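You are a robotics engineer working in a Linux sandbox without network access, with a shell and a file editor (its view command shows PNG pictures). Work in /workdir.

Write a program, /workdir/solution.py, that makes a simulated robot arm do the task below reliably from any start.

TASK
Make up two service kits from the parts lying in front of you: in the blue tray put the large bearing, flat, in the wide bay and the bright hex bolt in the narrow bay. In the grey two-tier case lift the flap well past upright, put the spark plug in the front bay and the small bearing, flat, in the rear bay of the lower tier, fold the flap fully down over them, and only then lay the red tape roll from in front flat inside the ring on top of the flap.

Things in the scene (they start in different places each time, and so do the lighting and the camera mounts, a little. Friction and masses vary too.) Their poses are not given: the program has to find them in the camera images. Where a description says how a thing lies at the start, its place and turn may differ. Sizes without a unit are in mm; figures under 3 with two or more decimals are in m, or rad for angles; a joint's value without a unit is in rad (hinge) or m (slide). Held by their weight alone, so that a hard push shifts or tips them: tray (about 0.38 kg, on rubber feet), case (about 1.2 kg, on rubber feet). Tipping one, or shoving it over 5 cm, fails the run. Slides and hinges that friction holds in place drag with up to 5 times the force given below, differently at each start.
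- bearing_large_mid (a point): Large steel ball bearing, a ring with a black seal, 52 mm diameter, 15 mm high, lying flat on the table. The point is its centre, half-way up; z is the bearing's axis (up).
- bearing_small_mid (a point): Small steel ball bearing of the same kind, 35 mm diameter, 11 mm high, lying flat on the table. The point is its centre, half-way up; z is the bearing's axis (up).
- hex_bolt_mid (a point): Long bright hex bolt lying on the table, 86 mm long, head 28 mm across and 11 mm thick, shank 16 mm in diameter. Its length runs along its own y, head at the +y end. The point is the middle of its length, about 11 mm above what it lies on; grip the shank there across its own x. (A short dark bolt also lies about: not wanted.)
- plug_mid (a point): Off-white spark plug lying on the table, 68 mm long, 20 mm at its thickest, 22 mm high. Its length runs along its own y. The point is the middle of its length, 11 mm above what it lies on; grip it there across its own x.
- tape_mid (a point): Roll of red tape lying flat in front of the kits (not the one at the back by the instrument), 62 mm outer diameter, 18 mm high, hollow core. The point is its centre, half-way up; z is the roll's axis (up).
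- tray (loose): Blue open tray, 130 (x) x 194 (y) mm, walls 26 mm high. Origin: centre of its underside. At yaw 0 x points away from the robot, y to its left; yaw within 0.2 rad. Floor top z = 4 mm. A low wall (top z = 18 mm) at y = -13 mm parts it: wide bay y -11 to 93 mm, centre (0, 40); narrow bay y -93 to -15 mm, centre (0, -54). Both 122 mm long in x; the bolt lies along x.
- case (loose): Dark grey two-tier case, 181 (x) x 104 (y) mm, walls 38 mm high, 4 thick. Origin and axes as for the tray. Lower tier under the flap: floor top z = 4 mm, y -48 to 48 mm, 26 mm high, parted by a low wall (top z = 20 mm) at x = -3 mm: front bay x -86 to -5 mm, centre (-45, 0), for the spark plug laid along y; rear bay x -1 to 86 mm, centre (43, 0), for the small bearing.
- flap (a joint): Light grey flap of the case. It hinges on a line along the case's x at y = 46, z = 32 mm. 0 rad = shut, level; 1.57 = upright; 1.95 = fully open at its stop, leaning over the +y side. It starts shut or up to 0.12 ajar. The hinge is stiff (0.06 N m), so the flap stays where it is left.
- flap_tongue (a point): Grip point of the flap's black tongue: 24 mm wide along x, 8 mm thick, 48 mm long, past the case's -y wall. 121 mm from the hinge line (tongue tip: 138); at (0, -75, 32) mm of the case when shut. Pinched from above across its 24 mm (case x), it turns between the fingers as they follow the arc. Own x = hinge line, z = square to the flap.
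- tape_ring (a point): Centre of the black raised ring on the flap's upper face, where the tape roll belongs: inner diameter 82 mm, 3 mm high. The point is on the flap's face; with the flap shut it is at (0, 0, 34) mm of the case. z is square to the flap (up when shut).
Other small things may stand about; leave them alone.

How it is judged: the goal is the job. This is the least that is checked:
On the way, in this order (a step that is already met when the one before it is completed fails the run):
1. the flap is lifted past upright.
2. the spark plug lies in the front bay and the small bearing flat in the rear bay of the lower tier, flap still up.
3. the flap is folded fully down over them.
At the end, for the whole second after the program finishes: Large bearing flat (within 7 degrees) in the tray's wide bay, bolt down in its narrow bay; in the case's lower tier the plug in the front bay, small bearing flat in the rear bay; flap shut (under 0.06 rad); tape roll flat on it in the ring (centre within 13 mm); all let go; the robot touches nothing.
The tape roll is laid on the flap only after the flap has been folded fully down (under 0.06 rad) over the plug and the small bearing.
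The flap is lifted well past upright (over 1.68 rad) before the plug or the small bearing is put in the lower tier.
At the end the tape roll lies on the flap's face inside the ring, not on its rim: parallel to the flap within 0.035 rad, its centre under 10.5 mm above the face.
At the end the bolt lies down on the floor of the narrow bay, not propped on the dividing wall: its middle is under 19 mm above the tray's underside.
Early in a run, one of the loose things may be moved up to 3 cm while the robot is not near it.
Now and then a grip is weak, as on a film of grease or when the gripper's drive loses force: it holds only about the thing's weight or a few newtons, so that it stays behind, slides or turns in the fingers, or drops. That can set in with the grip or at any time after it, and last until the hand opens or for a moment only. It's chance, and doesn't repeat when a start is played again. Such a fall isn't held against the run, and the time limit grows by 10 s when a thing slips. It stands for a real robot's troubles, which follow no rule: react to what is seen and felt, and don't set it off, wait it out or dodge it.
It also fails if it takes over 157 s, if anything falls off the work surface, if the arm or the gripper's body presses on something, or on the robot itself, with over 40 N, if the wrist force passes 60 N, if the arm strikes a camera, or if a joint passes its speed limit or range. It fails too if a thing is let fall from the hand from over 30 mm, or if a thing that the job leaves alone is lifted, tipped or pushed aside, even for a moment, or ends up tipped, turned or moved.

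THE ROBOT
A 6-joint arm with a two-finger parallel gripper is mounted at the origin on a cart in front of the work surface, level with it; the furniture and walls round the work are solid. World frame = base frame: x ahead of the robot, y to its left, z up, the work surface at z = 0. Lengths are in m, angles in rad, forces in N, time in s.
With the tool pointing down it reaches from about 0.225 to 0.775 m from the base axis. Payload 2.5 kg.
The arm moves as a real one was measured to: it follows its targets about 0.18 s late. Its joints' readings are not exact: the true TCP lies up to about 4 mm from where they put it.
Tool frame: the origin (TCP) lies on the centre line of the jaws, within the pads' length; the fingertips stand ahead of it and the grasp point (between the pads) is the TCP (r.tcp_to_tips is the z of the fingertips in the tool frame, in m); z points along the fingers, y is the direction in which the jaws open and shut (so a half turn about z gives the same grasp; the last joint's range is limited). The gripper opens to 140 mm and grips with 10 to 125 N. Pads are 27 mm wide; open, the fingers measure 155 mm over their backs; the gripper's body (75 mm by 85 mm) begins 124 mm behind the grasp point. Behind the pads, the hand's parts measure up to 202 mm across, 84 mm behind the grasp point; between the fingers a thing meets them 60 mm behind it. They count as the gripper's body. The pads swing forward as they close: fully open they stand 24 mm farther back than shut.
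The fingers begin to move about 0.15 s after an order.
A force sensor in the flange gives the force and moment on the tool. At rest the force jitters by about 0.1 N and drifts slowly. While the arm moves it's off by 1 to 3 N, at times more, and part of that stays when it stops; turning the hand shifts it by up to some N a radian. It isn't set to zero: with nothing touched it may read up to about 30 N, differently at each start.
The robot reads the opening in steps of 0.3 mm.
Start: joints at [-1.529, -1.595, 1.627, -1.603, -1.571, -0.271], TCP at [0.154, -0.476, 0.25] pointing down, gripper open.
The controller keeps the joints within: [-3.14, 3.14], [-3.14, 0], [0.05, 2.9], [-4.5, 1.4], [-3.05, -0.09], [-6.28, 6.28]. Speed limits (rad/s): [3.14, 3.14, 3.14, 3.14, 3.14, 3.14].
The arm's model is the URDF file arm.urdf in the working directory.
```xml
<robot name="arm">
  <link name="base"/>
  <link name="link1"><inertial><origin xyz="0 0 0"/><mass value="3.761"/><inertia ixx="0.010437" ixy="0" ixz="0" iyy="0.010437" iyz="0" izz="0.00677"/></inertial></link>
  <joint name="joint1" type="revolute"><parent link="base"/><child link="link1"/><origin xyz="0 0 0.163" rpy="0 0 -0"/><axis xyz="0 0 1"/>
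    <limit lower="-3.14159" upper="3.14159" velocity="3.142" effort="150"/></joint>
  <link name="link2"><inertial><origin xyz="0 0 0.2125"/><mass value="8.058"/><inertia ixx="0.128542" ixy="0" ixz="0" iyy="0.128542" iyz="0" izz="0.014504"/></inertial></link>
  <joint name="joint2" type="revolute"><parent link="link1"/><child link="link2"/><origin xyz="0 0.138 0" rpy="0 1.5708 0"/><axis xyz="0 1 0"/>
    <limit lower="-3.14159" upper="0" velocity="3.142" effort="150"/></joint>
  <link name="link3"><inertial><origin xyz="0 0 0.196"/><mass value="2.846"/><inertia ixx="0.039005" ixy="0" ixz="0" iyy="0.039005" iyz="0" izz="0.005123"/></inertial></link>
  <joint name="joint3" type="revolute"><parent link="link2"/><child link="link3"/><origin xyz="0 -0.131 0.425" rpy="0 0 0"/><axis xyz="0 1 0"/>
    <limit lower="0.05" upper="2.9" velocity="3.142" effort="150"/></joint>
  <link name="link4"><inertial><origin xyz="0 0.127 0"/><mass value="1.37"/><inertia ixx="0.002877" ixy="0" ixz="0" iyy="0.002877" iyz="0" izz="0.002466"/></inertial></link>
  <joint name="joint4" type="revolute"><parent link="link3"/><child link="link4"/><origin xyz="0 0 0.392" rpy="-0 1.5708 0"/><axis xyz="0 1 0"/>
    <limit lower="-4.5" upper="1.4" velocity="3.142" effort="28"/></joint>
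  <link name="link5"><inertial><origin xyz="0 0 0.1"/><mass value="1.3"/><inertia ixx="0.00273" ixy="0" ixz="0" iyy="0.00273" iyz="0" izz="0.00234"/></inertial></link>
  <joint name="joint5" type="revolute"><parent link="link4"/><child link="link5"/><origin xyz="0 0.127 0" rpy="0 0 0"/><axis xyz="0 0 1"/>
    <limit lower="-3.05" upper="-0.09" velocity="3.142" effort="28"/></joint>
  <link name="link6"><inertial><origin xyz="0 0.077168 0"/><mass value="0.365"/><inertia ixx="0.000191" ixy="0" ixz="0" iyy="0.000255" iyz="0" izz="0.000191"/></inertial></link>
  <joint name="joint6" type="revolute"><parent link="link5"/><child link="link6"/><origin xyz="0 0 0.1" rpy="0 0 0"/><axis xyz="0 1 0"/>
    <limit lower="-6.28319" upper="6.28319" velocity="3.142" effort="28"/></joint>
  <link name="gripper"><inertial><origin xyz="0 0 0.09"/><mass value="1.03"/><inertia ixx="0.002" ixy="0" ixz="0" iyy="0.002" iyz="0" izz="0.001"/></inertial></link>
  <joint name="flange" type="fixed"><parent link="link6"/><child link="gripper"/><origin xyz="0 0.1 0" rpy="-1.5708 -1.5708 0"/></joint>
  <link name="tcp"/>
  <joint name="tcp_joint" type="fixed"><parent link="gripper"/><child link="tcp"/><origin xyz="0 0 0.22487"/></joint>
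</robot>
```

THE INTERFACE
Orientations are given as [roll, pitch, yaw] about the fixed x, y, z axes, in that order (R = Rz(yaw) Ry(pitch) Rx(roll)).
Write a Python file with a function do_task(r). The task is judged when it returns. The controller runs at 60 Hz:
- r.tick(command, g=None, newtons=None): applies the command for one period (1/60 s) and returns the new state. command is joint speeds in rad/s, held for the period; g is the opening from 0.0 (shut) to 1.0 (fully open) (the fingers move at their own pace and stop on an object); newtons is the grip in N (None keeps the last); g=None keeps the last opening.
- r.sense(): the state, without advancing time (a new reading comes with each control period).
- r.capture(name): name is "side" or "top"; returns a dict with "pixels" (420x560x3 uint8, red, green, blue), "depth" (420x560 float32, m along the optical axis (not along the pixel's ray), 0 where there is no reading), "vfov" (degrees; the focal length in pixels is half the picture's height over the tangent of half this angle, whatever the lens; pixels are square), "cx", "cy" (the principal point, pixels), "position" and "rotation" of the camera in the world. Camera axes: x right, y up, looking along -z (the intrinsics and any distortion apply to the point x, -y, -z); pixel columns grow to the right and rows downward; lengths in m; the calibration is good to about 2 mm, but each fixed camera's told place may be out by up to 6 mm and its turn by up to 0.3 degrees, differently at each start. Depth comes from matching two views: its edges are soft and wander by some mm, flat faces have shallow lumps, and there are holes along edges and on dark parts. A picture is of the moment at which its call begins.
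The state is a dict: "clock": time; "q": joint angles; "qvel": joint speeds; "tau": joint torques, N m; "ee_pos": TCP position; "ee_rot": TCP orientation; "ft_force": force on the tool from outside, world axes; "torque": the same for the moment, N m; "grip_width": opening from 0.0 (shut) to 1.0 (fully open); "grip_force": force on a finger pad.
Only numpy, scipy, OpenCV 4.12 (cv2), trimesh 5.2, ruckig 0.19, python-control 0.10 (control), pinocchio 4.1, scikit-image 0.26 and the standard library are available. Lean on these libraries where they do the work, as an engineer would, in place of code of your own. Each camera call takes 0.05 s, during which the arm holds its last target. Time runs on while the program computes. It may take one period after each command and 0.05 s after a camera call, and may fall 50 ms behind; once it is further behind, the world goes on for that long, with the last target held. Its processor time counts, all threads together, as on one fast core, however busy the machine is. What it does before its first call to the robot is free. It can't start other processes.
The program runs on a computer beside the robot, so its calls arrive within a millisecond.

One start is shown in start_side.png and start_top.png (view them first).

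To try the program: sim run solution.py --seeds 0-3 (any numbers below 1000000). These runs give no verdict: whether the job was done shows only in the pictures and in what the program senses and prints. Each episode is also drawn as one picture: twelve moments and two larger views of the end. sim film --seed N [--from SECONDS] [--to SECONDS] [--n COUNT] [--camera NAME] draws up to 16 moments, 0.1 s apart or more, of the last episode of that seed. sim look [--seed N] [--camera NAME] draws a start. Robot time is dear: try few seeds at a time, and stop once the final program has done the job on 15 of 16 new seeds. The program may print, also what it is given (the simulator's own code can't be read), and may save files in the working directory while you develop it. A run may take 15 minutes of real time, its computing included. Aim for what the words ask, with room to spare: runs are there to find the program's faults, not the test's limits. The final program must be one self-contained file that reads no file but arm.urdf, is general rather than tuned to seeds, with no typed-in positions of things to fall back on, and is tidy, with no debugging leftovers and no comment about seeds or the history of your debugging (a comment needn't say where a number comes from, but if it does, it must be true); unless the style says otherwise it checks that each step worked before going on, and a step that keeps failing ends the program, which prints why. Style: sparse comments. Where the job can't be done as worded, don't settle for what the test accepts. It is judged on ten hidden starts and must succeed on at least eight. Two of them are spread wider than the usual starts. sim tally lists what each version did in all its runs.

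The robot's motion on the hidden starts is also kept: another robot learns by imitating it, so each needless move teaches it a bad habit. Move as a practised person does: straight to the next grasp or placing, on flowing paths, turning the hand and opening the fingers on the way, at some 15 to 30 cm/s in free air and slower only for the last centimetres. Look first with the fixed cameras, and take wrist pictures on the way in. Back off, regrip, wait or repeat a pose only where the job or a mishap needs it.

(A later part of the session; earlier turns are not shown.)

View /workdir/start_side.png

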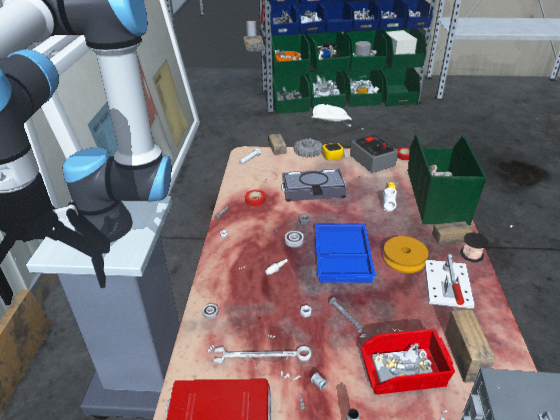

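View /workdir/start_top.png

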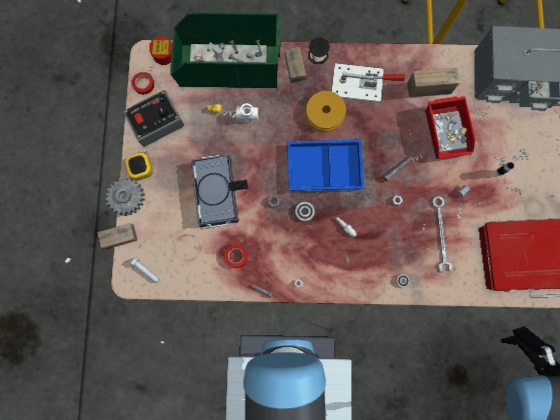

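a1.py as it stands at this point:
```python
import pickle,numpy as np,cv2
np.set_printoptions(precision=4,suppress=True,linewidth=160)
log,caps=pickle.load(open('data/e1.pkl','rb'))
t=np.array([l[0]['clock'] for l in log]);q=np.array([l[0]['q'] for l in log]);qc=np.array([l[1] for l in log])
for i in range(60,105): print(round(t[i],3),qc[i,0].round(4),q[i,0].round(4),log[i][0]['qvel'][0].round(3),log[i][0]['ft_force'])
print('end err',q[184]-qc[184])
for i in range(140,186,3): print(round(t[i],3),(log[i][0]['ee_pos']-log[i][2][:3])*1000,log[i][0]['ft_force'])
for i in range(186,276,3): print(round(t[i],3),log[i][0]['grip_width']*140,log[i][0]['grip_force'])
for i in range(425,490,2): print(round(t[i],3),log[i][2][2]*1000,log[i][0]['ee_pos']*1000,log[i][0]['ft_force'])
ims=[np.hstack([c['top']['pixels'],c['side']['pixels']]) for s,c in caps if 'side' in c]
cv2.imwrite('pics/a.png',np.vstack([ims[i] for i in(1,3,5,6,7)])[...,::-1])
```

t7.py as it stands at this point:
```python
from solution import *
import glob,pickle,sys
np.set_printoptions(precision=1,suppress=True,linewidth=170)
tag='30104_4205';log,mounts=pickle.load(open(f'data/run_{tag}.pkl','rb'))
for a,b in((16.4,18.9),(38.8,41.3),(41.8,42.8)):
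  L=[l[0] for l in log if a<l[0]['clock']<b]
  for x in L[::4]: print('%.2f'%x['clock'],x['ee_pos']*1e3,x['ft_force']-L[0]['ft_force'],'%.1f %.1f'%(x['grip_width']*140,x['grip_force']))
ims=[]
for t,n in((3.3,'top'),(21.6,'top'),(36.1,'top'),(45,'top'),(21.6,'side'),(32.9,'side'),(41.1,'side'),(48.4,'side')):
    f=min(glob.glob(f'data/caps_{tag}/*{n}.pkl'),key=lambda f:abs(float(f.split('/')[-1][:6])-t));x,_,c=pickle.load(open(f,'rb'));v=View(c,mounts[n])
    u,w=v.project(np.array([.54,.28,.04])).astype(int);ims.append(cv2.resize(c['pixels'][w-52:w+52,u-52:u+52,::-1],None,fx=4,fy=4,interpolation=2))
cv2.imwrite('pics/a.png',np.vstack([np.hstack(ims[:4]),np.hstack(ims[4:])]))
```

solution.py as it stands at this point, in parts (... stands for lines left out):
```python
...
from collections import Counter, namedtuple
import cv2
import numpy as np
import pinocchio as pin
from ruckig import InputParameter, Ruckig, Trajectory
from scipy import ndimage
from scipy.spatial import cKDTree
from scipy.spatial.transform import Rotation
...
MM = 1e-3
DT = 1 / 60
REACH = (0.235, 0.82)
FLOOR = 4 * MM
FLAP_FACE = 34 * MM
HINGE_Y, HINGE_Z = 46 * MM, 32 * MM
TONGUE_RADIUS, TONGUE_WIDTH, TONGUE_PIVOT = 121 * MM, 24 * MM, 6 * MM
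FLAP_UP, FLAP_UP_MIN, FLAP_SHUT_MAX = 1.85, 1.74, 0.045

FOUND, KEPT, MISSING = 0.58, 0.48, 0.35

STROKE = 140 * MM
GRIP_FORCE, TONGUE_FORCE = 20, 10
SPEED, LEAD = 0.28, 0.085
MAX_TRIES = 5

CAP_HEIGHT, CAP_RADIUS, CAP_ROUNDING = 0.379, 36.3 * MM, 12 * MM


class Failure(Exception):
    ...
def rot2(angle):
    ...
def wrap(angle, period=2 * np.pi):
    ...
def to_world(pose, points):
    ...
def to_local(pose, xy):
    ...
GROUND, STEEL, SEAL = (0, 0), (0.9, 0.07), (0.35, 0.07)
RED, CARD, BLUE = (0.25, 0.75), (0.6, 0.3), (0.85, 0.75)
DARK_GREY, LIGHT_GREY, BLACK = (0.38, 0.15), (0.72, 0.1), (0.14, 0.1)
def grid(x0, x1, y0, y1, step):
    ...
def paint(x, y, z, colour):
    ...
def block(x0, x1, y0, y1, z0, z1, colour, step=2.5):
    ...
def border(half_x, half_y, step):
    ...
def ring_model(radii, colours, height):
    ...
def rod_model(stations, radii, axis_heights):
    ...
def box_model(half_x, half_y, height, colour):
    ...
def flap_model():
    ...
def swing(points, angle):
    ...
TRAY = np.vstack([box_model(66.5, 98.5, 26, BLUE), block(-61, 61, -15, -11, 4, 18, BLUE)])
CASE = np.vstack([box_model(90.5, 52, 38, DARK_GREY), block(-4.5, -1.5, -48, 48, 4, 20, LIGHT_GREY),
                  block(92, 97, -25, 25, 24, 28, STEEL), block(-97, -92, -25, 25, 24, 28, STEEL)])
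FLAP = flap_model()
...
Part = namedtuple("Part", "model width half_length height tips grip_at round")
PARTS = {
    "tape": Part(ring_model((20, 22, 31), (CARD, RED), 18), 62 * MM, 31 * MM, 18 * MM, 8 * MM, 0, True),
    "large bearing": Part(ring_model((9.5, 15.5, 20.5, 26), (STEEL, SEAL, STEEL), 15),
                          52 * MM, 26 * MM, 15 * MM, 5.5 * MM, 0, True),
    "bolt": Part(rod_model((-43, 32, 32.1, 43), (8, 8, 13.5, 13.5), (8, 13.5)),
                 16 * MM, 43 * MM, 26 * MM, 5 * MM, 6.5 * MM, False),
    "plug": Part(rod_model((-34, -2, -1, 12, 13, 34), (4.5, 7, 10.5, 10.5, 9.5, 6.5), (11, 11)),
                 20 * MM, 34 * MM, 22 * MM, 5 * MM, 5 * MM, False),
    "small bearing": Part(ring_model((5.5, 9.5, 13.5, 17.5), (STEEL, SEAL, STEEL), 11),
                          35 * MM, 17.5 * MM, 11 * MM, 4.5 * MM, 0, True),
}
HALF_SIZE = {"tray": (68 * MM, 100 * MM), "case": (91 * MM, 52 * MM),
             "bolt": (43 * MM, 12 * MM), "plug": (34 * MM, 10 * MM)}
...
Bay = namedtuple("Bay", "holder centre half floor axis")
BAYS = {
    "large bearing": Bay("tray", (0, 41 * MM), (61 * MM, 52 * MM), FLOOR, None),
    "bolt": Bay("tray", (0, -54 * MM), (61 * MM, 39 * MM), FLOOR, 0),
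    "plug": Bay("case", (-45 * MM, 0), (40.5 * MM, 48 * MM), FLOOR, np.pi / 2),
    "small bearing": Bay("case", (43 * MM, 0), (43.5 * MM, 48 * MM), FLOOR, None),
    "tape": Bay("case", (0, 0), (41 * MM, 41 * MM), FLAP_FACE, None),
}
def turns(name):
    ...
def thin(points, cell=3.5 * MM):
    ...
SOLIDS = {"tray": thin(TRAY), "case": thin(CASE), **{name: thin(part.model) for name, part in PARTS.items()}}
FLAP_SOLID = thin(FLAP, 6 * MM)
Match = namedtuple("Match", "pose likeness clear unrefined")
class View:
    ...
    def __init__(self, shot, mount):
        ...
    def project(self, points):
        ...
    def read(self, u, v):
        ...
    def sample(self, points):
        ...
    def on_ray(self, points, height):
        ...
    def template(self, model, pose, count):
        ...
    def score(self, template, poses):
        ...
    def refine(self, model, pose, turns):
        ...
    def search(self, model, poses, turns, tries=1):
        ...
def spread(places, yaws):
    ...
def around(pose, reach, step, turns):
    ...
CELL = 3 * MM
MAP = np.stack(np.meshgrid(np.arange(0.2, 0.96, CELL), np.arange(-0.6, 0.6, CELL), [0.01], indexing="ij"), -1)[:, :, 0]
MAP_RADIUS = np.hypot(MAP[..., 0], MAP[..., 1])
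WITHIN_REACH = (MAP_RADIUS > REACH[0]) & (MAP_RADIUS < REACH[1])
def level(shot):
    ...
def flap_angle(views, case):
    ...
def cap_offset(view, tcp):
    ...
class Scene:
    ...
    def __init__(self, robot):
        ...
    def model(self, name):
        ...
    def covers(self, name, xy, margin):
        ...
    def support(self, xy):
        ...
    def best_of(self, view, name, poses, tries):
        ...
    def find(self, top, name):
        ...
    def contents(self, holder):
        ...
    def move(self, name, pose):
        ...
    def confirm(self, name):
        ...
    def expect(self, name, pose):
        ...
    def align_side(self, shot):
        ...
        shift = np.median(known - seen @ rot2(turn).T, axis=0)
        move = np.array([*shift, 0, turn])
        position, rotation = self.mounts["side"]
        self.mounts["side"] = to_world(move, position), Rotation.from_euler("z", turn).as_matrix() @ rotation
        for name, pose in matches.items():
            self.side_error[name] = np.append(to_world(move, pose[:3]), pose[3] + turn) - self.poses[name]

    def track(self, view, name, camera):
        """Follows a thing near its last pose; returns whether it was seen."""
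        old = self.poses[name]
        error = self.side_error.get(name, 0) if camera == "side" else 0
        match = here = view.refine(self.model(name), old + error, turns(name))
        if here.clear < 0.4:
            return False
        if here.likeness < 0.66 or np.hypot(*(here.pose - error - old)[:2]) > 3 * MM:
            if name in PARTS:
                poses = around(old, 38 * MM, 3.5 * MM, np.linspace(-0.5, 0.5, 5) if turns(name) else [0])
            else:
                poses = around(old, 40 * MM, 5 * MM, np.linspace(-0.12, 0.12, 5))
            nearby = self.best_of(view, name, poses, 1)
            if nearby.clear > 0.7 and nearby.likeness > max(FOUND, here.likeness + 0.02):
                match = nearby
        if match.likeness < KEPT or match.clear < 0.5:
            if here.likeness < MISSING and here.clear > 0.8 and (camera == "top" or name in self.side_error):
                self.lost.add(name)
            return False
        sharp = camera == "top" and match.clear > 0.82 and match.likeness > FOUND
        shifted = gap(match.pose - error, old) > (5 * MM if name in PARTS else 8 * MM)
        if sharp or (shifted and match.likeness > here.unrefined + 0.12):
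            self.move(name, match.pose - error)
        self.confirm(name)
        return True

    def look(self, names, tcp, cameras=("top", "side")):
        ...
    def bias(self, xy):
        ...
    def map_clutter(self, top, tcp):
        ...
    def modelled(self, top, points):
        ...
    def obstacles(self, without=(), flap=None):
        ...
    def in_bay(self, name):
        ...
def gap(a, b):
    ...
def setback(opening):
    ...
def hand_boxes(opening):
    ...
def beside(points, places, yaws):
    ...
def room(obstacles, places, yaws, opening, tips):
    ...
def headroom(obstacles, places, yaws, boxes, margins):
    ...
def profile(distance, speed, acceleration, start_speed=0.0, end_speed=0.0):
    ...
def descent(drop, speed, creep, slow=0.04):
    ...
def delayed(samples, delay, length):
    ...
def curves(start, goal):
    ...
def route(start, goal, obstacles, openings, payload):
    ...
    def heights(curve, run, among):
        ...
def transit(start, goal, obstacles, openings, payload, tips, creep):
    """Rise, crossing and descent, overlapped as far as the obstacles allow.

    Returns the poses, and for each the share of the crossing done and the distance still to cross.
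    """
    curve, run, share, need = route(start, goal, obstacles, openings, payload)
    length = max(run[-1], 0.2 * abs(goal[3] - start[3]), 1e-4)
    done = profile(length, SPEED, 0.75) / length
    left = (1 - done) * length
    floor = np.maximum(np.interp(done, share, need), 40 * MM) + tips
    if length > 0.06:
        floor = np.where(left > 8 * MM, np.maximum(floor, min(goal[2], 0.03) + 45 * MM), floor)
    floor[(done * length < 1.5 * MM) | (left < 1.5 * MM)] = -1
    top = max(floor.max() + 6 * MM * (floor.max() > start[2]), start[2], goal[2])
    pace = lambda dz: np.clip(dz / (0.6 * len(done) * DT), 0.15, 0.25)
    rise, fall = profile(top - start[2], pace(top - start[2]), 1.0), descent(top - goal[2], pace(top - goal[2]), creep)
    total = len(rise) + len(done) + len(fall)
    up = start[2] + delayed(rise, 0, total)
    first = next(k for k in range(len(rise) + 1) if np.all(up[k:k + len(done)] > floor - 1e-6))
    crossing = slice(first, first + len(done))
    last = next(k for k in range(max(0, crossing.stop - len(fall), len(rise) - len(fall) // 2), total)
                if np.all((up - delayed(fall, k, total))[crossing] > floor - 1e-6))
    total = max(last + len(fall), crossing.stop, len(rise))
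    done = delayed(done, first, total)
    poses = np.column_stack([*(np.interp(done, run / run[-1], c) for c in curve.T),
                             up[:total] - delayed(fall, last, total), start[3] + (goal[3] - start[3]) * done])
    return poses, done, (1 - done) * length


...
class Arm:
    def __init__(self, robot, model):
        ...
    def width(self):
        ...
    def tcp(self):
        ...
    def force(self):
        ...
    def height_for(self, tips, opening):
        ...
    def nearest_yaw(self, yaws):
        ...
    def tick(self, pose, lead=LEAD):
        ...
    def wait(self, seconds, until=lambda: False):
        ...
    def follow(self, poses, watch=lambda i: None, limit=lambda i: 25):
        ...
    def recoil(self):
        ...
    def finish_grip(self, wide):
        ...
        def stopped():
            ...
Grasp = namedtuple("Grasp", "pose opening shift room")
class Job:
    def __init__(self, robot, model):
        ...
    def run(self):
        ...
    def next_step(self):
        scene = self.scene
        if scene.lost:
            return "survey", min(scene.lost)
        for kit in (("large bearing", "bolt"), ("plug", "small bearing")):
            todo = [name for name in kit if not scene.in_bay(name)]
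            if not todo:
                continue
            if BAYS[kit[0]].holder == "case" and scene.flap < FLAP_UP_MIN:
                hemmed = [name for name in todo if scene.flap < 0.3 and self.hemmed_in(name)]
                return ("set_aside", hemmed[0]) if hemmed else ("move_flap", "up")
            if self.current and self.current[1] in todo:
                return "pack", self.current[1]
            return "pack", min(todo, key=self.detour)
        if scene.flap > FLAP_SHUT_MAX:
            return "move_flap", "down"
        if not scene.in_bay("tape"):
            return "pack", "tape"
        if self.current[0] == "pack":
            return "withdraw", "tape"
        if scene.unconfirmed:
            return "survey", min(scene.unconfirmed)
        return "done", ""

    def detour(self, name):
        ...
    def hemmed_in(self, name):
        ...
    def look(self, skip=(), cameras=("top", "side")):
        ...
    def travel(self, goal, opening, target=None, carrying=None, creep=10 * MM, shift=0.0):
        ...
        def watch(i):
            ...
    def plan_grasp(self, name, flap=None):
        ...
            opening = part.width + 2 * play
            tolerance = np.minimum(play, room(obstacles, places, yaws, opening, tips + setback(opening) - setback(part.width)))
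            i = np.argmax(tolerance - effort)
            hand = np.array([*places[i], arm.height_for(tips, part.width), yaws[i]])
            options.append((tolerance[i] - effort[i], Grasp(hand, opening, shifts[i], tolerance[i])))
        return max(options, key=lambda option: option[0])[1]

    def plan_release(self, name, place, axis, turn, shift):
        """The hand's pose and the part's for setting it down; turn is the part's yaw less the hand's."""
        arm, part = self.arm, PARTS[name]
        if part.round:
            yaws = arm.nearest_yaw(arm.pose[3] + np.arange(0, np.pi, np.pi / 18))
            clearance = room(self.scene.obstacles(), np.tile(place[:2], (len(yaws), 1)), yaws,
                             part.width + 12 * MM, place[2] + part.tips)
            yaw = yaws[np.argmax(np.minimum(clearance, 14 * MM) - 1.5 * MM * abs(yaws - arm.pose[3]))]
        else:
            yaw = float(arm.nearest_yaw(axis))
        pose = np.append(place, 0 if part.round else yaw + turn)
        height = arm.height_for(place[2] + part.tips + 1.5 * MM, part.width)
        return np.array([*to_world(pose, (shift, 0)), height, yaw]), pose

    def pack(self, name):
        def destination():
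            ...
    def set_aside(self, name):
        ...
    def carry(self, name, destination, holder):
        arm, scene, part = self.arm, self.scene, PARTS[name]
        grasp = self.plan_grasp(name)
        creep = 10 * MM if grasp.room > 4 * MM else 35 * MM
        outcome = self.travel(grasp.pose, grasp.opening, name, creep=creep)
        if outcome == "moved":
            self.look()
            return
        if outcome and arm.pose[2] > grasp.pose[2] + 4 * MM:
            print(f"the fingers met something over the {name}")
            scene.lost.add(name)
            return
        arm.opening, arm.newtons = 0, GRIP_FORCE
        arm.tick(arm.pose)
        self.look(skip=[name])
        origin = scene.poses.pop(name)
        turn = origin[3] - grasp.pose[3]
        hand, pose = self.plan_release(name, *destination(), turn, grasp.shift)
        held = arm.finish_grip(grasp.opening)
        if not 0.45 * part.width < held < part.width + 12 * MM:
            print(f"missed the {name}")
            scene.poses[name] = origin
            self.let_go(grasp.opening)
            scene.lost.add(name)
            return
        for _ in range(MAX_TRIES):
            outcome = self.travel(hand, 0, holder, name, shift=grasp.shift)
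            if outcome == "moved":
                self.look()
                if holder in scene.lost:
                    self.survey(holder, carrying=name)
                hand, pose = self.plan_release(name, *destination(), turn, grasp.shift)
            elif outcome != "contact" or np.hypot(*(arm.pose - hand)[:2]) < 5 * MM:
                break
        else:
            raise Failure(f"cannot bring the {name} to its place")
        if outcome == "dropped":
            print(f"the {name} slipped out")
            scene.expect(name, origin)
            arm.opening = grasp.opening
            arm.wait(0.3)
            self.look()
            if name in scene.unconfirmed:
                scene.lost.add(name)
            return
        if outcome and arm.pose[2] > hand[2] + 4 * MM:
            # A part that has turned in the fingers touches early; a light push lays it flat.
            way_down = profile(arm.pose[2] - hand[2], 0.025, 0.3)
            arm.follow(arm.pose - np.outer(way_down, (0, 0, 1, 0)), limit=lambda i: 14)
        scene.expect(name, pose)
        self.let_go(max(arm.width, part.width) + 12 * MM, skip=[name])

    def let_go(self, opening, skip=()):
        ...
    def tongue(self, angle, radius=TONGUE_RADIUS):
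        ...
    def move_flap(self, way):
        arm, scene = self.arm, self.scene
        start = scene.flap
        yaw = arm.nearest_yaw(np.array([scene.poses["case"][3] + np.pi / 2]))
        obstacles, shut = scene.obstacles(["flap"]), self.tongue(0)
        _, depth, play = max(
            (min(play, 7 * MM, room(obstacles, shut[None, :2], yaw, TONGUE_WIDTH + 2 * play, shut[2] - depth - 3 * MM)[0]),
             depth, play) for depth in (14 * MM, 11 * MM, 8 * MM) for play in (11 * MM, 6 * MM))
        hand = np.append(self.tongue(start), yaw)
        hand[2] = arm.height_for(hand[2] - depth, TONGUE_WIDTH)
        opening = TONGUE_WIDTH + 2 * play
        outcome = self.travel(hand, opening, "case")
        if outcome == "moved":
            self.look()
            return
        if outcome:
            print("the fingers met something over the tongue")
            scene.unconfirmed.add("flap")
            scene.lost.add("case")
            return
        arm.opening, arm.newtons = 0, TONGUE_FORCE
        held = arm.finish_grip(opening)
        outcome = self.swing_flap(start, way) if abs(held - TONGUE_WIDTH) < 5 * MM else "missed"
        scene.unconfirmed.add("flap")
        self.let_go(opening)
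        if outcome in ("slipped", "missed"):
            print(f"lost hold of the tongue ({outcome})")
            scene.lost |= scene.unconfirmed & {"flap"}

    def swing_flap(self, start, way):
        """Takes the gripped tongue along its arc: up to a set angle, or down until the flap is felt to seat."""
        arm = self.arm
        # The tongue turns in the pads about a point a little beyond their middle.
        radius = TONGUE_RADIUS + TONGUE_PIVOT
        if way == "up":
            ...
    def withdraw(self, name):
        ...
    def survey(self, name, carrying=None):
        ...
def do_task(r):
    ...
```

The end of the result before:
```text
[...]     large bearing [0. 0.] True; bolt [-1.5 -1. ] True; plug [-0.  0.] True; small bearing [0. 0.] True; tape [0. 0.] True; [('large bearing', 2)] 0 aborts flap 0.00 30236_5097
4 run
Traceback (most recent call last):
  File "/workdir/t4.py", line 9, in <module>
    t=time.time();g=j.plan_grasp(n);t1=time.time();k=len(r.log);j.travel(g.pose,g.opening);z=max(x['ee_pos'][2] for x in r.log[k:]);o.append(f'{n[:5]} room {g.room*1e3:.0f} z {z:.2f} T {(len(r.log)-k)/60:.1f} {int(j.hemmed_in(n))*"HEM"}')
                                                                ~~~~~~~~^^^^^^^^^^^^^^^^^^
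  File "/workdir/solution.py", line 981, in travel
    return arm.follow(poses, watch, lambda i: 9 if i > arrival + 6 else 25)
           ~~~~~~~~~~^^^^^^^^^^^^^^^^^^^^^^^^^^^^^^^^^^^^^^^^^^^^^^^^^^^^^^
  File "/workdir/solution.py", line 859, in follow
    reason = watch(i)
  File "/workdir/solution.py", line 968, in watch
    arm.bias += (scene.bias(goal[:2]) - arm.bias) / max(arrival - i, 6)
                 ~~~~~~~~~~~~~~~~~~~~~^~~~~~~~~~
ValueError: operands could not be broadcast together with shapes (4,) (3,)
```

```bash
cd /workdir; wc solution.py; sed -n "/pack ('small/,/tape',/p" data/log_27765_4044.txt | grep -v "tray\|tape " | cut -c1-140
cat > pl.py <<'E'
import pickle,sys,numpy as np,matplotlib;matplotlib.use('Agg');import matplotlib.pyplot as P
log,_=pickle.load(open(f'data/run_{sys.argv[1]}.pkl','rb'))
t=np.array([l[0]['clock'] for l in log]);p=np.array([l[0]['ee_pos'] for l in log]);F=np.array([l[0]['ft_force'] for l in log])
f,a=P.subplots(4,1,figsize=(18,13));a[0].plot(t[1:],np.linalg.norm(np.diff(p,axis=0),axis=1)/np.diff(t));a[0].grid()
a[1].plot(t,p[:,2]);a[1].plot(t,[l[0]['grip_width']*.14 for l in log]);a[2].plot(t,F-F[0])
a[3].plot(np.r_[0,np.cumsum(np.hypot(*np.diff(p[:,:2],axis=0).T))],p[:,2]);a[3].set_aspect(2);f.tight_layout();f.savefig('pics/a.png',dpi=90)
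E
python3 pl.py 28731_3452
```

View /workdir/pics/a.png

```text
 1170  7017 56056 solution.py
23.44 == pack ('small bearing',)
23.44    grasp ('small bearing',) room 12 open 59 shift 0
25.12    trk side small bearing  True  0.83/1.00 [-0.2  2.2 -0.3]
25.12    trk side plug UNC True  0.60/0.95 [ 0.5  5.  -1.3] 0.64/0.88 [ 3.5 11.4 -5.2]
25.98   move None T 2.5 zmax 83 end [466.5 -79.5  22.7  78.9] short 0.0 dF [1.6 2.4 2.9] w 58.9
26.09    trk top case  True  0.75/0.93 [1.5 0.  1.1]
26.09    cap [-0.3  0.1]
26.29   grip 33.0 N 19.5
28.19    trk side case  True  0.73/0.82 [ 0.9 -0.2  1.1]
29.04   move None T 2.7 zmax 88 end [703.8 156.   28.2  78.9] short 0.0 dF [2.2 2.1 4.3] w 33.0
29.16    trk top case  False  0.62/0.34 [ 2.   0.5 -0.8]
29.16    trk side case  True  0.67/0.90 [ 1.4 -1.7 -0.3]
29.16    cap [-2.6  1.6]
29.26 == move_flap ('down',)
30.36    trk side case  True  0.70/0.88 [ 0.9 -0.2  0.6]
30.36    trk side small bearing UNC False  0.36/0.35 [0.  1.5 0. ]
30.56   move moved T 2.0 zmax 208 end [675.8 238.5 204.   79.9] short 50.6 dF [2.  2.1 2.7] w 46.0
30.66    trk top case  False  0.60/0.22 [ 1.  -1.   0.6]
30.66    trk side case  True  0.69/0.98 [1.4 0.8 0.9]
30.66    trk top small bearing UNC False LOST 0.00/0.00 [0. 0. 0.]
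30.66    trk side small bearing UNC False LOST 0.24/0.30 [0.  1.5 0. ]
30.66    cap [-1.8  1.9]
30.66 == survey ('small bearing',)
32.89   move None T 2.2 zmax 204 end [200.  238.5 140.   79.9] short 0.0 dF [2.4 2.  2.1] w 46.0
33.09    trk top case  True  0.74/0.89 [1.  0.5 0. ]
33.09    trk top small bearing UNC True  0.73/1.00 [ 1.  -0.5  0. ]
33.09    cap [-0.5 -0.9]
33.09 == move_flap ('down',)
35.12    trk side case  True  0.68/0.98 [-0.1 -0.7  0.9]
36.08   move None T 2.9 zmax 209 end [676.1 241.  153.4  80. ] short 0.0 dF [2.8 2.2 2.7] w 46.0
36.39   grip 23.4 N 13.1
38.48   move contact T 2.4 zmax 158 end [648.1  82.5  31.   80. ] short 8.9 dF [ 9.6  4.2 20.1] w 23.4
38.59   flap 0.01 ev 0.43
38.59    trk top case  False  0.63/0.45 [ 0.5 -0.5 -0.3] 0.63/0.45 [ 0.5 -0.5 -0.3]
38.59    trk side case  True  0.77/0.57 [ 1.4  0.8 -1.1]
38.59    cap [-0.1  1.1]
38.72 == pack ('tape',)
```

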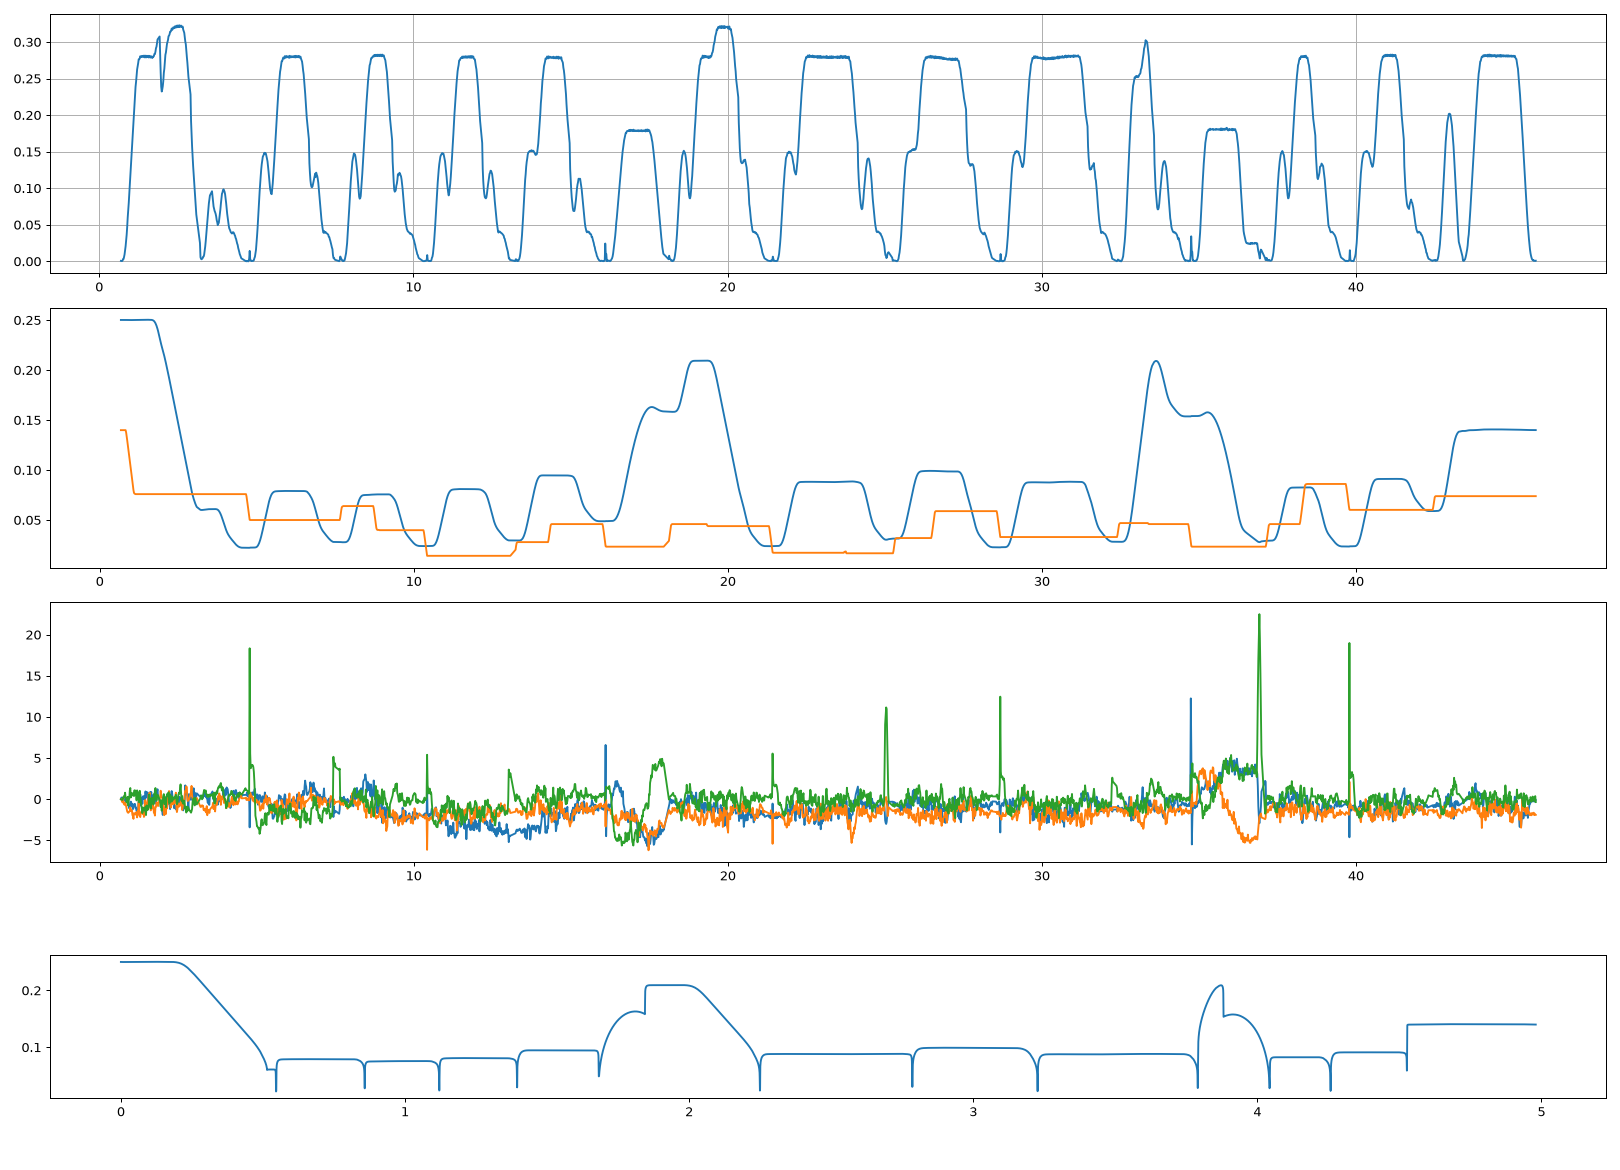

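```bash
cd /workdir; python3 - <<'E'
s=open('solution.py').read()
def rep(a,b):
    global s
    assert s.count(a)==1,(a,s.count(a));s=s.replace(a,b)
rep("SPEED, LEAD = 0.28, 0.085","SPEED, LEAD = 0.26, 0.085")
rep("top = max(floor.max() + 6 * MM * (floor.max() > start[2]), start[2], goal[2])","top = max(floor.max() + min(25 * MM, 0.09 * length), start[2], goal[2])")
rep('''        match = here = view.refine(self.model(name), old + error, turns(name))
''','''        model = self.unhidden(view, name)
        if len(model) < 0.3 * len(self.model(name)):
            return False
        match = here = view.refine(model, old + error, turns(name))
''')
rep('''    def track(self''','''    def unhidden(self, view, name):
        """The thing's model, less the points that a holder's walls hide from the camera."""
        model = self.model(name)
        if name in PARTS:
            for holder, rim in (("tray", 26 * MM), ("case", 40 * MM)):
                sight = view.on_ray(to_world(self.poses[name], model[:, :3]), rim)
                inside = self.covers(holder, self.poses[name], 0)
                model = model[self.covers(holder, sight, -7 * MM) if inside else ~self.covers(holder, sight, 0)]
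        return model

    def track(self''')
rep('''        model = self.unhidden(view, name)
        if len(model) < 0.3 * len(self.model(name)):
            return False
''','''        model = self.unhidden(view, name)
        if name in PARTS and len(model) < 0.3 * len(PARTS[name].model):
            return False
''')
rep('''            return "pack", min(todo, key=self.detour)''','''            # The plug goes last, as the side camera sees it best over the case's wall.
            return "pack", min(todo, key=self.detour) if BAYS[kit[0]].holder == "tray" else todo[0]''')
rep('("plug", "small bearing")):','("small bearing", "plug")):')
open('solution.py','w').write(s)
E
cat > t8.py <<'E'
from solution import *
import glob,pickle,re
np.set_printoptions(precision=1,suppress=True,linewidth=170)
for f in glob.glob('data/log_*'):
    tag=f[9:-4];C=sorted(glob.glob(f'data/caps_{tag}/*'));L=open(f).read().split('\n')
    cap={n:pickle.load(open([c for c in C if n in c][0],'rb'))[2] for n in('top','side')}
    S=Scene(type('R',(),{'capture':lambda s,n:cap[n]})())
    v=View(pickle.load(open(C[-1],'rb'))[2],S.mounts['top']);S.flap=0;S.track(v,'case','top');S.track(v,'case','top');S.flap=1.85
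    t0=float([l for l in L if "'down'" in l][0].split()[0])
    for c in C:
        t=float(c.split('/')[-1][:6])
        if 'side' in c and t0+.3<t<t0+1.3:
            v=View(pickle.load(open(c,'rb'))[2],S.mounts['side'])
            for n in('plug','small bearing'):
              for dy in(0,):
                b=BAYS[n];o=[]
                for a in (1.57,-1.57):
                  S.poses[n]=p=np.append(to_world(S.poses['case'],(*b.centre,b.floor)),S.poses['case'][3]+a);m=S.unhidden(v,n);r=v.refine(m,p,turns(n));r0=v.refine(S.model(n),p,turns(n))
                  o.append((r.likeness,f'{len(m)/len(S.model(n)):.2f} {r.likeness:.2f}/{r.clear:.2f} {(r.pose-p)[:2]*1e3} full {r0.likeness:.2f}/{r0.clear:.2f}'))
                print(tag,n,S.poses['case'][:2]*1e3,max(o)[1])
E
python3 t8.py; grep -c '^$' solution.py; grep -n "^def \|^class " solution.py
```

```text
28543_2172 plug [626.5 -47. ] 0.70 0.83/0.91 [ 1.5 -3.5] full 0.78/0.78
28543_2172 small bearing [626.5 -47. ] 0.81 0.64/0.99 [ 0.5 -0.5] full 0.60/0.67
28731_3452 plug [ 632. -119.] 0.73 0.75/1.00 [ 2. -2.] full 0.63/1.00
28731_3452 small bearing [ 632. -119.] 0.85 0.58/1.00 [ 1. -1.] full 0.57/0.76
27765_4044 plug [662.5 163.5] 0.61 0.73/0.96 [-3. -3.] full 0.49/0.87
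27765_4044 small bearing [662.5 163.5] 0.57 0.35/0.76 [-1.  3.] full 0.35/0.38
30236_5097 plug [ 566.5 -139. ] 0.71 0.86/0.97 [-0.5 -5. ] full 0.71/0.94
30236_5097 small bearing [ 566.5 -139. ] 0.82 0.60/0.99 [0. 2.] full 0.60/0.68
166
38:class Failure(Exception):
42:def rot2(angle):
47:def wrap(angle, period=2 * np.pi):
51:def to_world(pose, points):
58:def to_local(pose, xy):
70:def grid(x0, x1, y0, y1, step):
75:def paint(x, y, z, colour):
79:def block(x0, x1, y0, y1, z0, z1, colour, step=2.5):
89:def border(half_x, half_y, step):
95:def ring_model(radii, colours, height):
110:def rod_model(stations, radii, axis_heights):
123:def box_model(half_x, half_y, height, colour):
132:def flap_model():
140:def swing(points, angle):
181:def turns(name):
185:def thin(points, cell=3.5 * MM):
202:class View:
306:def spread(places, yaws):
310:def around(pose, reach, step, turns):
322:def level(shot):
339:def flap_angle(views, case):
360:def cap_offset(view, tcp):
390:class Scene:
651:def gap(a, b):
659:def setback(opening):
664:def hand_boxes(opening):
671:def beside(points, places, yaws):
678:def room(obstacles, places, yaws, opening, tips):
690:def headroom(obstacles, places, yaws, boxes, margins):
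704:def profile(distance, speed, acceleration, start_speed=0.0, end_speed=0.0):
717:def descent(drop, speed, creep, slow=0.04):
725:def delayed(samples, delay, length):
729:def curves(start, goal):
745:def route(start, goal, obstacles, openings, payload):
772:def transit(start, goal, obstacles, openings, payload, tips, creep):
803:class Arm:
900:class Job:
1179:def do_task(r):
```

```bash
cd /workdir; cat > injA.py <<'E'
exec(open('dev.py').read())
OFF={'bolt':(0,30,17,.5),'large bearing':(10,-42,15,0),'small bearing':(-30,12,17,0),'plug':(25,0,18,.6),'tape':(15,0,3,0)}
def pr(o,s,name,place,axis,turn,shift):
    h,p=o(s,name,place,axis,turn,shift)
    if name in OFF:
        d=OFF.pop(name);h=h+np.r_[rot2(s.scene.poses[BAYS[name].holder][3])@d[:2]*MM,d[2]*MM,d[3]];say('INJECT',name)
    return h,p
wrapm(Job,'plan_release',pr)
E
cat > injB.py <<'E'
exec(open('dev.py').read())
def run(o,s):
    S=s.scene;G['j']=s
    s.current=('pack','plug');ns=s.next_step;s.next_step=lambda:s.current
    for _ in range(3):
        c=S.poses['case'];p=to_world(c,(-.03,.098,0))
        if np.hypot(*(S.poses['plug']-p)[:2])>.01 : s.carry('plug',lambda:(p,c[3]),None)
    s.next_step=ns;s.current=None
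    return o(s)
wrapm(Job,'run',run)
ONCE={'up':60,'down':45}
def sw(o,s,start,way):
    a=s.arm;n=[ONCE.pop(way,None)];t=a.tick
    def tick(*x,**k):
        if n[0] is not None:
            n[0]-=1
            if n[0]==0:a.opening=.04
            if n[0]==-14:a.opening=0
        t(*x,**k)
    a.tick=tick;r=o(s,start,way);del a.tick;return r
wrapm(Job,'swing_flap',sw)
E
rm -r data/run_* data/log_* data/caps_*; sim run injA.py --seeds 6,8; sim run injB.py --seeds 12
```

```text
seed 6: ran (56.52 s, 0.98 s of it while the program computed)
  peaks (forces smoothed over 0.04 s; joint_speed as a share of its limit): {'wrist_N': 17.69, 'joint_speed': 0.48}
  printed:
    job time 52.5 AUDIT tape-ring [-0.2 -2.7] 0.83 ring-case [ 0.2 -0.3] flap 0.00 0.88 0.84
    large bearing [ 0. -0.] True; bolt [ 0.4 19.7] True; plug [-22.7   6.7] True; small bearing [-24.3  12.1] True; tape [0. 0.] True; [('tray', 1), ('large bearing', 2), ('tape', 2), ('tape', 2)] 0 aborts flap 0.01 28543_2172
seed 8: ran (56.78 s, 1.01 s of it while the program computed)
  peaks (forces smoothed over 0.04 s; joint_speed as a share of its limit): {'wrist_N': 27.91, 'joint_speed': 0.59}
  printed:
    the tape slipped out
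    job time 52.9 AUDIT tape-ring [ 0.8 -1.1] 0.85 ring-case [0.7 0.1] flap 0.01 0.84 0.87
    large bearing [  4.9 -23. ] True; bolt [  9.5 -25.8] True; plug [-18.2   1.5] True; small bearing [-21.3  11.3] True; tape [0. 0.] True; [('large bearing', 2), ('small bearing', 1), ('tape', 2)] 1 aborts flap 0.01 27652_4689
seed 6 drawn, picture: /workdir/pics/film_41_6.png
seed 8 drawn, picture: /workdir/pics/film_41_8.png
2 run
seed 12: stopped at 0.82 s: the program stopped with an error, or used up its computing time (0.82 s, 0.72 s of it while the program computed)
  peaks (forces smoothed over 0.04 s; joint_speed as a share of its limit): {'wrist_N': 0.02, 'joint_speed': 0.0}
  printed:
    Traceback (most recent call last):
      File "<string>", line 55, in do_task
      File "<string>", line 1182, in do_task
      File "<string>", line 11, in <lambda>
      File "/workdir/injB.py", line 7, in run
        if np.hypot(*(S.poses['plug']-p)[:2])>.01 : s.carry('plug',lambda:(p,c[3]),None)
                      ~~~~~~~~~~~~~~~^~
    ValueError: operands could not be broadcast together with shapes (4,) (3,) 
    large bearing [-377.4 -503.7] False; bolt [-171.    32.8] False; plug [ -11.8 -110.1] False; small bearing [-125.7  245.9] False; tape [-122.9  360.7] False; [] 0 aborts flap 0.11 28224_3270
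1 run
```

```bash
cd /workdir; sed -i "s/(S.poses\['plug'\]-p)\[:2\]/(S.poses['plug'][:2]-p[:2])/" injB.py; sim run injB.py --seeds 12; for t in 28543_2172 27652_4689 28224_3270; do echo "### $t"; grep -E "==|INJ|move [^N]|flap|UNC|LOST|find|grasp" data/log_$t.txt | tail -n +9| cut -c1-150; done
```

View /workdir/pics/film_41_8.png

```text
seed 12: ran (66.03 s, 1.03 s of it while the program computed)
  peaks (forces smoothed over 0.04 s; joint_speed as a share of its limit): {'wrist_N': 18.98, 'joint_speed': 0.52}
  printed:
    the bolt slipped out
    lost hold of the tongue (slipped)
    lost hold of the tongue (slipped)
    job time 62.3 AUDIT tape-ring [-0.8 -0.1] 0.86 ring-case [0.3 0.1] flap 0.01 0.88 0.86
    large bearing [-0.  0.] True; bolt [-0. -0.] True; plug [-0.  0.] True; small bearing [-0.  0.] True; tape [0. 0.] True; [('bolt', 2), ('plug', 1), ('up', 2), ('down', 2)] 0 aborts flap 0.01 28224_3270
seed 12 drawn, picture: /workdir/pics/film_43_12.png
1 run
### 28543_2172
0.58 == pack ('bolt',)
0.58    grasp ('bolt',) room 12 open 40 shift 7
5.03 INJECT bolt
8.23    trk side tray  False LOST 0.35/0.83 [1.  0.  0.2] 0.32/0.82 [ 2.   2.5 -0.3]
8.32 == survey ('tray',)
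11.05    trk top bolt UNC True  0.10/1.00 [-2.   5.  -5.4] 0.89/1.00 [ 0.  19.7 12.2]
11.10 == pack ('large bearing',)
11.10    grasp ('large bearing',) room 12 open 76 shift 0
13.33 INJECT large bearing
16.52    grasp ('small bearing', 1.85) room 12 open 59 shift 0
16.52    grasp ('plug', 1.85) room 12 open 44 shift 13
16.52 == move_flap ('up',)
18.35    trk side large bearing UNC False  0.00/0.00 [0. 0. 0.]
18.35    grasp ('small bearing', 1.85) room 12 open 59 shift 0
18.35    grasp ('plug', 1.85) room 12 open 44 shift 13
21.40   flap 1.87 ev 0.88
21.46    trk top large bearing UNC True  0.12/0.96 [ 3.5 -5.   0. ] 0.66/0.75 [ 13.3 -35.    0. ]
21.52 == pack ('large bearing',)
21.52    grasp ('large bearing',) room 3 open 60 shift 0
26.16 == pack ('small bearing',)
26.16    grasp ('small bearing',) room 12 open 59 shift 0
28.52    trk side large bearing UNC True  0.84/0.62 [ 1. -1.  0.]
29.48 INJECT small bearing
31.96 == pack ('plug',)
31.96    grasp ('plug',) room 11 open 44 shift 13
33.56    trk side small bearing UNC True  0.02/1.00 [-4.5  2.   0. ] 0.58/0.97 [-24.2  12.3   0. ]
34.61 INJECT plug
37.58 == move_flap ('down',)
38.71    trk side plug UNC True  -0.05/1.00 [-5.   3.5  6.5] 0.78/0.97 [-22.7   7.  -16.9]
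41.92   move contact T 2.4 zmax 158 end [ 625.7 -128.3   34.3   89.5] short 12.1 dF [ 7.7  4.6 19.1] w 23.4
42.04   flap 0.01 ev 0.82
42.17 == pack ('tape',)
42.17    grasp ('tape',) room 12 open 86 shift 0
44.67 INJECT tape
47.59 == withdraw ('tape',)
48.48    trk top tape UNC False  0.00/0.00 [0. 0. 0.]
48.48    trk side tape UNC True  0.27/1.00 [5.  1.5 0. ] 0.84/1.00 [15.3  2.   0. ]
48.53 == pack ('tape',)
48.53    grasp ('tape',) room 12 open 86 shift 0
51.65 == withdraw ('tape',)
52.53    trk top tape UNC False  0.00/0.00 [0. 0. 0.]
52.53    trk side tape UNC True  0.83/1.00 [ 1. -1.  0.]
### 27652_4689
0.64 == pack ('large bearing',)
0.64    grasp ('large bearing',) room 12 open 76 shift 0
5.03 INJECT large bearing
8.59 == pack ('bolt',)
8.59    grasp ('bolt',) room 12 open 40 shift 7
10.53    trk side large bearing UNC False  0.04/0.74 [5. 1. 0.] 0.59/0.67 [  6.9 -29.6   0. ]
11.51    trk top large bearing UNC True  0.14/1.00 [ 0.5 -1.5  0. ] 0.86/0.75 [  8.9 -32.1   0. ]
11.51 INJECT bolt
14.49   move contact T 2.9 zmax 100 end [ 511.1 -156.1   54.8   26.3] short 8.4 dF [15.3  8.9 33.7] w 14.2
14.88   move contact T 0.6 zmax 55 end [ 511.6 -155.9   54.4   26.3] short 7.9 dF [ 5.6  3.  22.8] w 14.2
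15.07 == pack ('large bearing',)
15.07    grasp ('large bearing',) room 7 open 70 shift 0
16.36    trk side bolt UNC True  -0.35/1.00 [-2.   1.5  1.6] 0.60/1.00 [  8.4 -26.1   1.6]
16.56   move moved T 2.0 zmax 90 end [ 516.  -123.5   61.6   85.7] short 35.4 dF [1.5 9.9 2.1] w 70.1
16.71 == move_flap ('up',)
21.48   flap 1.85 ev 0.95
21.61 == pack ('small bearing',)
21.61    grasp ('small bearing',) room 12 open 59 shift 0
25.77 INJECT small bearing
29.96 == pack ('plug',)
29.96    grasp ('plug',) room 12 open 44 shift 5
31.62    trk side small bearing UNC False  -0.03/1.00 [-3.   3.5  0. ] 0.41/0.76 [-18.3 -37.    0. ]
32.59    trk top small bearing UNC False LOST -0.03/1.00 [-4.5 -1.   0. ] 0.49/1.00 [-21.7  10.4   0. ]
32.59    trk side small bearing UNC False LOST -0.04/1.00 [-3.   2.5  0. ] 0.43/0.78 [-18.8 -38.5   0. ]
32.64 INJECT plug
34.42    trk side small bearing UNC False LOST -0.02/1.00 [-3.  5.  0.] 0.34/0.80 [-22.2  12.3   0. ]
35.38    trk top small bearing UNC False LOST 0.21/0.03 [ 0.  -4.5  0. ]
35.38    trk side small bearing UNC False LOST 0.01/1.00 [-4.  5.  0.] 0.44/0.62 [-23.7  12.3   0. ]
35.48 == survey ('small bearing',)
38.09    trk top small bearing UNC False LOST -0.01/1.00 [-5.  -2.5  0. ] 0.55/1.00 [-22.2  10.4   0. ]
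38.09    trk side small bearing UNC False LOST -0.01/0.77 [-4.  2.  0.] 0.41/0.76 [-18.8 -36.5   0. ]
38.09    trk top plug UNC True  0.15/1.00 [-5.   1.5  6.5] 0.74/1.00 [-18.3   0.5 -13.7]
38.14    find small bearing True [680.5 253.5   4.    0. ] 0.55/1.00 0.49/1.00 0.28/0.77 0.38/0.65 0.28/0.98
38.14 == move_flap ('down',)
43.62   move contact T 2.4 zmax 158 end [664.1 158.2  30.2  93.2] short 8.1 dF [ 4.7  5.7 16.8] w 23.6
43.74   flap 0.01 ev 0.43
43.88 == pack ('tape',)
43.88    grasp ('tape',) room 12 open 86 shift 0
46.48 INJECT tape
47.34   move dropped T 2.6 zmax 110 end [445.   37.5  85.4  93.2] short 23.3 dF [1.2 1.7 6.1] w 0.0
47.74    trk top tape UNC False  0.00/0.00 [0. 0. 0.]
47.74    trk side tape UNC True  0.83/1.00 [0.5 1.  0. ]
47.74 == pack ('tape',)
47.74    grasp ('tape',) room 12 open 86 shift 0
51.99 == withdraw ('tape',)
52.88    trk top tape UNC False  0.94/0.08 [2.5 1.  0. ]
52.88    trk side tape UNC True  0.77/1.00 [1.  0.5 0. ]
### 28224_3270
0.81    grasp ('plug',) room 12 open 44 shift 5
6.59 == pack ('large bearing',)
6.59    grasp ('large bearing',) room 12 open 76 shift 0
8.54    trk side plug UNC True  0.53/0.67 [ 3.5 -5.  -6.5] 0.65/0.26 [  4.  -11.4 -17.6]
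13.79 == pack ('bolt',)
13.79    grasp ('bolt',) room 12 open 40 shift 7
15.11    trk side large bearing UNC True  0.84/1.00 [ 3. -2.  0.] 0.82/1.00 [ 3.5 -2.   0. ]
16.82   move dropped T 2.5 zmax 99 end [ 499.6  173.3   71.7 -252. ] short 42.3 dF [2.6 1.4 4.6] w 0.0
17.23    trk top bolt UNC False  0.81/0.06 [ 0.   0.  -2.2]
17.23    trk side bolt UNC True  0.68/0.96 [-0.5 -0.5 -0.5]
17.27 == pack ('bolt',)
17.27    grasp ('bolt',) room 12 open 40 shift 7
21.40    grasp ('plug', 1.85) room -20 open 44 shift 5
21.40    grasp ('plug',) room 7 open 38 shift 5
21.40 == set_aside ('plug',)
21.40    grasp ('plug',) room 7 open 38 shift 5
22.87    trk side bolt UNC True  0.78/1.00 [-2.  -1.  -0.5]
22.87    grasp ('plug', 1.85) room -20 open 44 shift 5
22.87    grasp ('plug',) room 7 open 38 shift 5
25.98    grasp ('plug', 1.85) room 12 open 44 shift 5
25.98 == move_flap ('up',)
27.97    trk side plug UNC False  0.93/0.32 [ 2.  -2.   6.5]
27.97    grasp ('plug', 1.85) room 12 open 44 shift 5
30.82   move slipped T 1.8 zmax 163 end [530.   33.2 158.9 -86.3] short 0.7 dF [4.8 4.8 4.4] w 0.0
30.93   flap 1.26 ev 0.50
30.93    trk top plug UNC False  0.01/0.08 [-1.5  4.5 -3.3]
30.93    trk side plug UNC False  0.84/0.09 [ 0.5 -5.   5.2]
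31.15 == move_flap ('up',)
31.80    trk side plug UNC False  0.85/0.14 [-0.5 -5.   6.5]
34.15   flap 1.84 ev 0.83
34.15    trk top plug UNC False  0.00/0.02 [ 1. -1.  0.]
34.15    trk side plug UNC False  0.82/0.10 [ 0.  -3.5  5.9]
34.28 == pack ('small bearing',)
34.28    grasp ('small bearing',) room 12 open 59 shift 0
35.67    trk side plug UNC False  0.90/0.10 [ 0.  -3.   1.3]
36.60    trk top plug UNC True  0.82/0.91 [-1.5 -5.  -1.3] 0.82/0.89 [-1.5 -5.9 -1.3]
40.13 == pack ('plug',)
40.13    grasp ('plug',) room 12 open 44 shift 5
42.25    trk side small bearing UNC True  0.60/0.99 [-0.5  1.5  0. ] 0.60/0.69 [-0.5  1.5  0. ]
46.77 == move_flap ('down',)
47.87    trk side plug UNC True  0.89/1.00 [-0.5 -2.5 -0.7]
50.53   move slipped T 2.4 zmax 158 end [ 540.6 -130.    60.1  -86.3] short 38.0 dF [3.7 4.4 6. ] w 0.0
50.65   flap 0.95 ev 0.51
50.87 == move_flap ('down',)
54.48   move contact T 1.7 zmax 135 end [ 540.7 -128.3   34.4  -86.3] short 11.4 dF [ 6.2  3.6 23.1] w 23.4
54.60   flap 0.01 ev 0.76
54.73 == pack ('tape',)
54.73    grasp ('tape',) room 12 open 86 shift 0
61.42 == withdraw ('tape',)
62.30    trk top tape UNC False  0.00/0.00 [0. 0. 0.]
62.30    trk side tape UNC True  0.86/1.00 [-0.5  2.5  0. ]
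```

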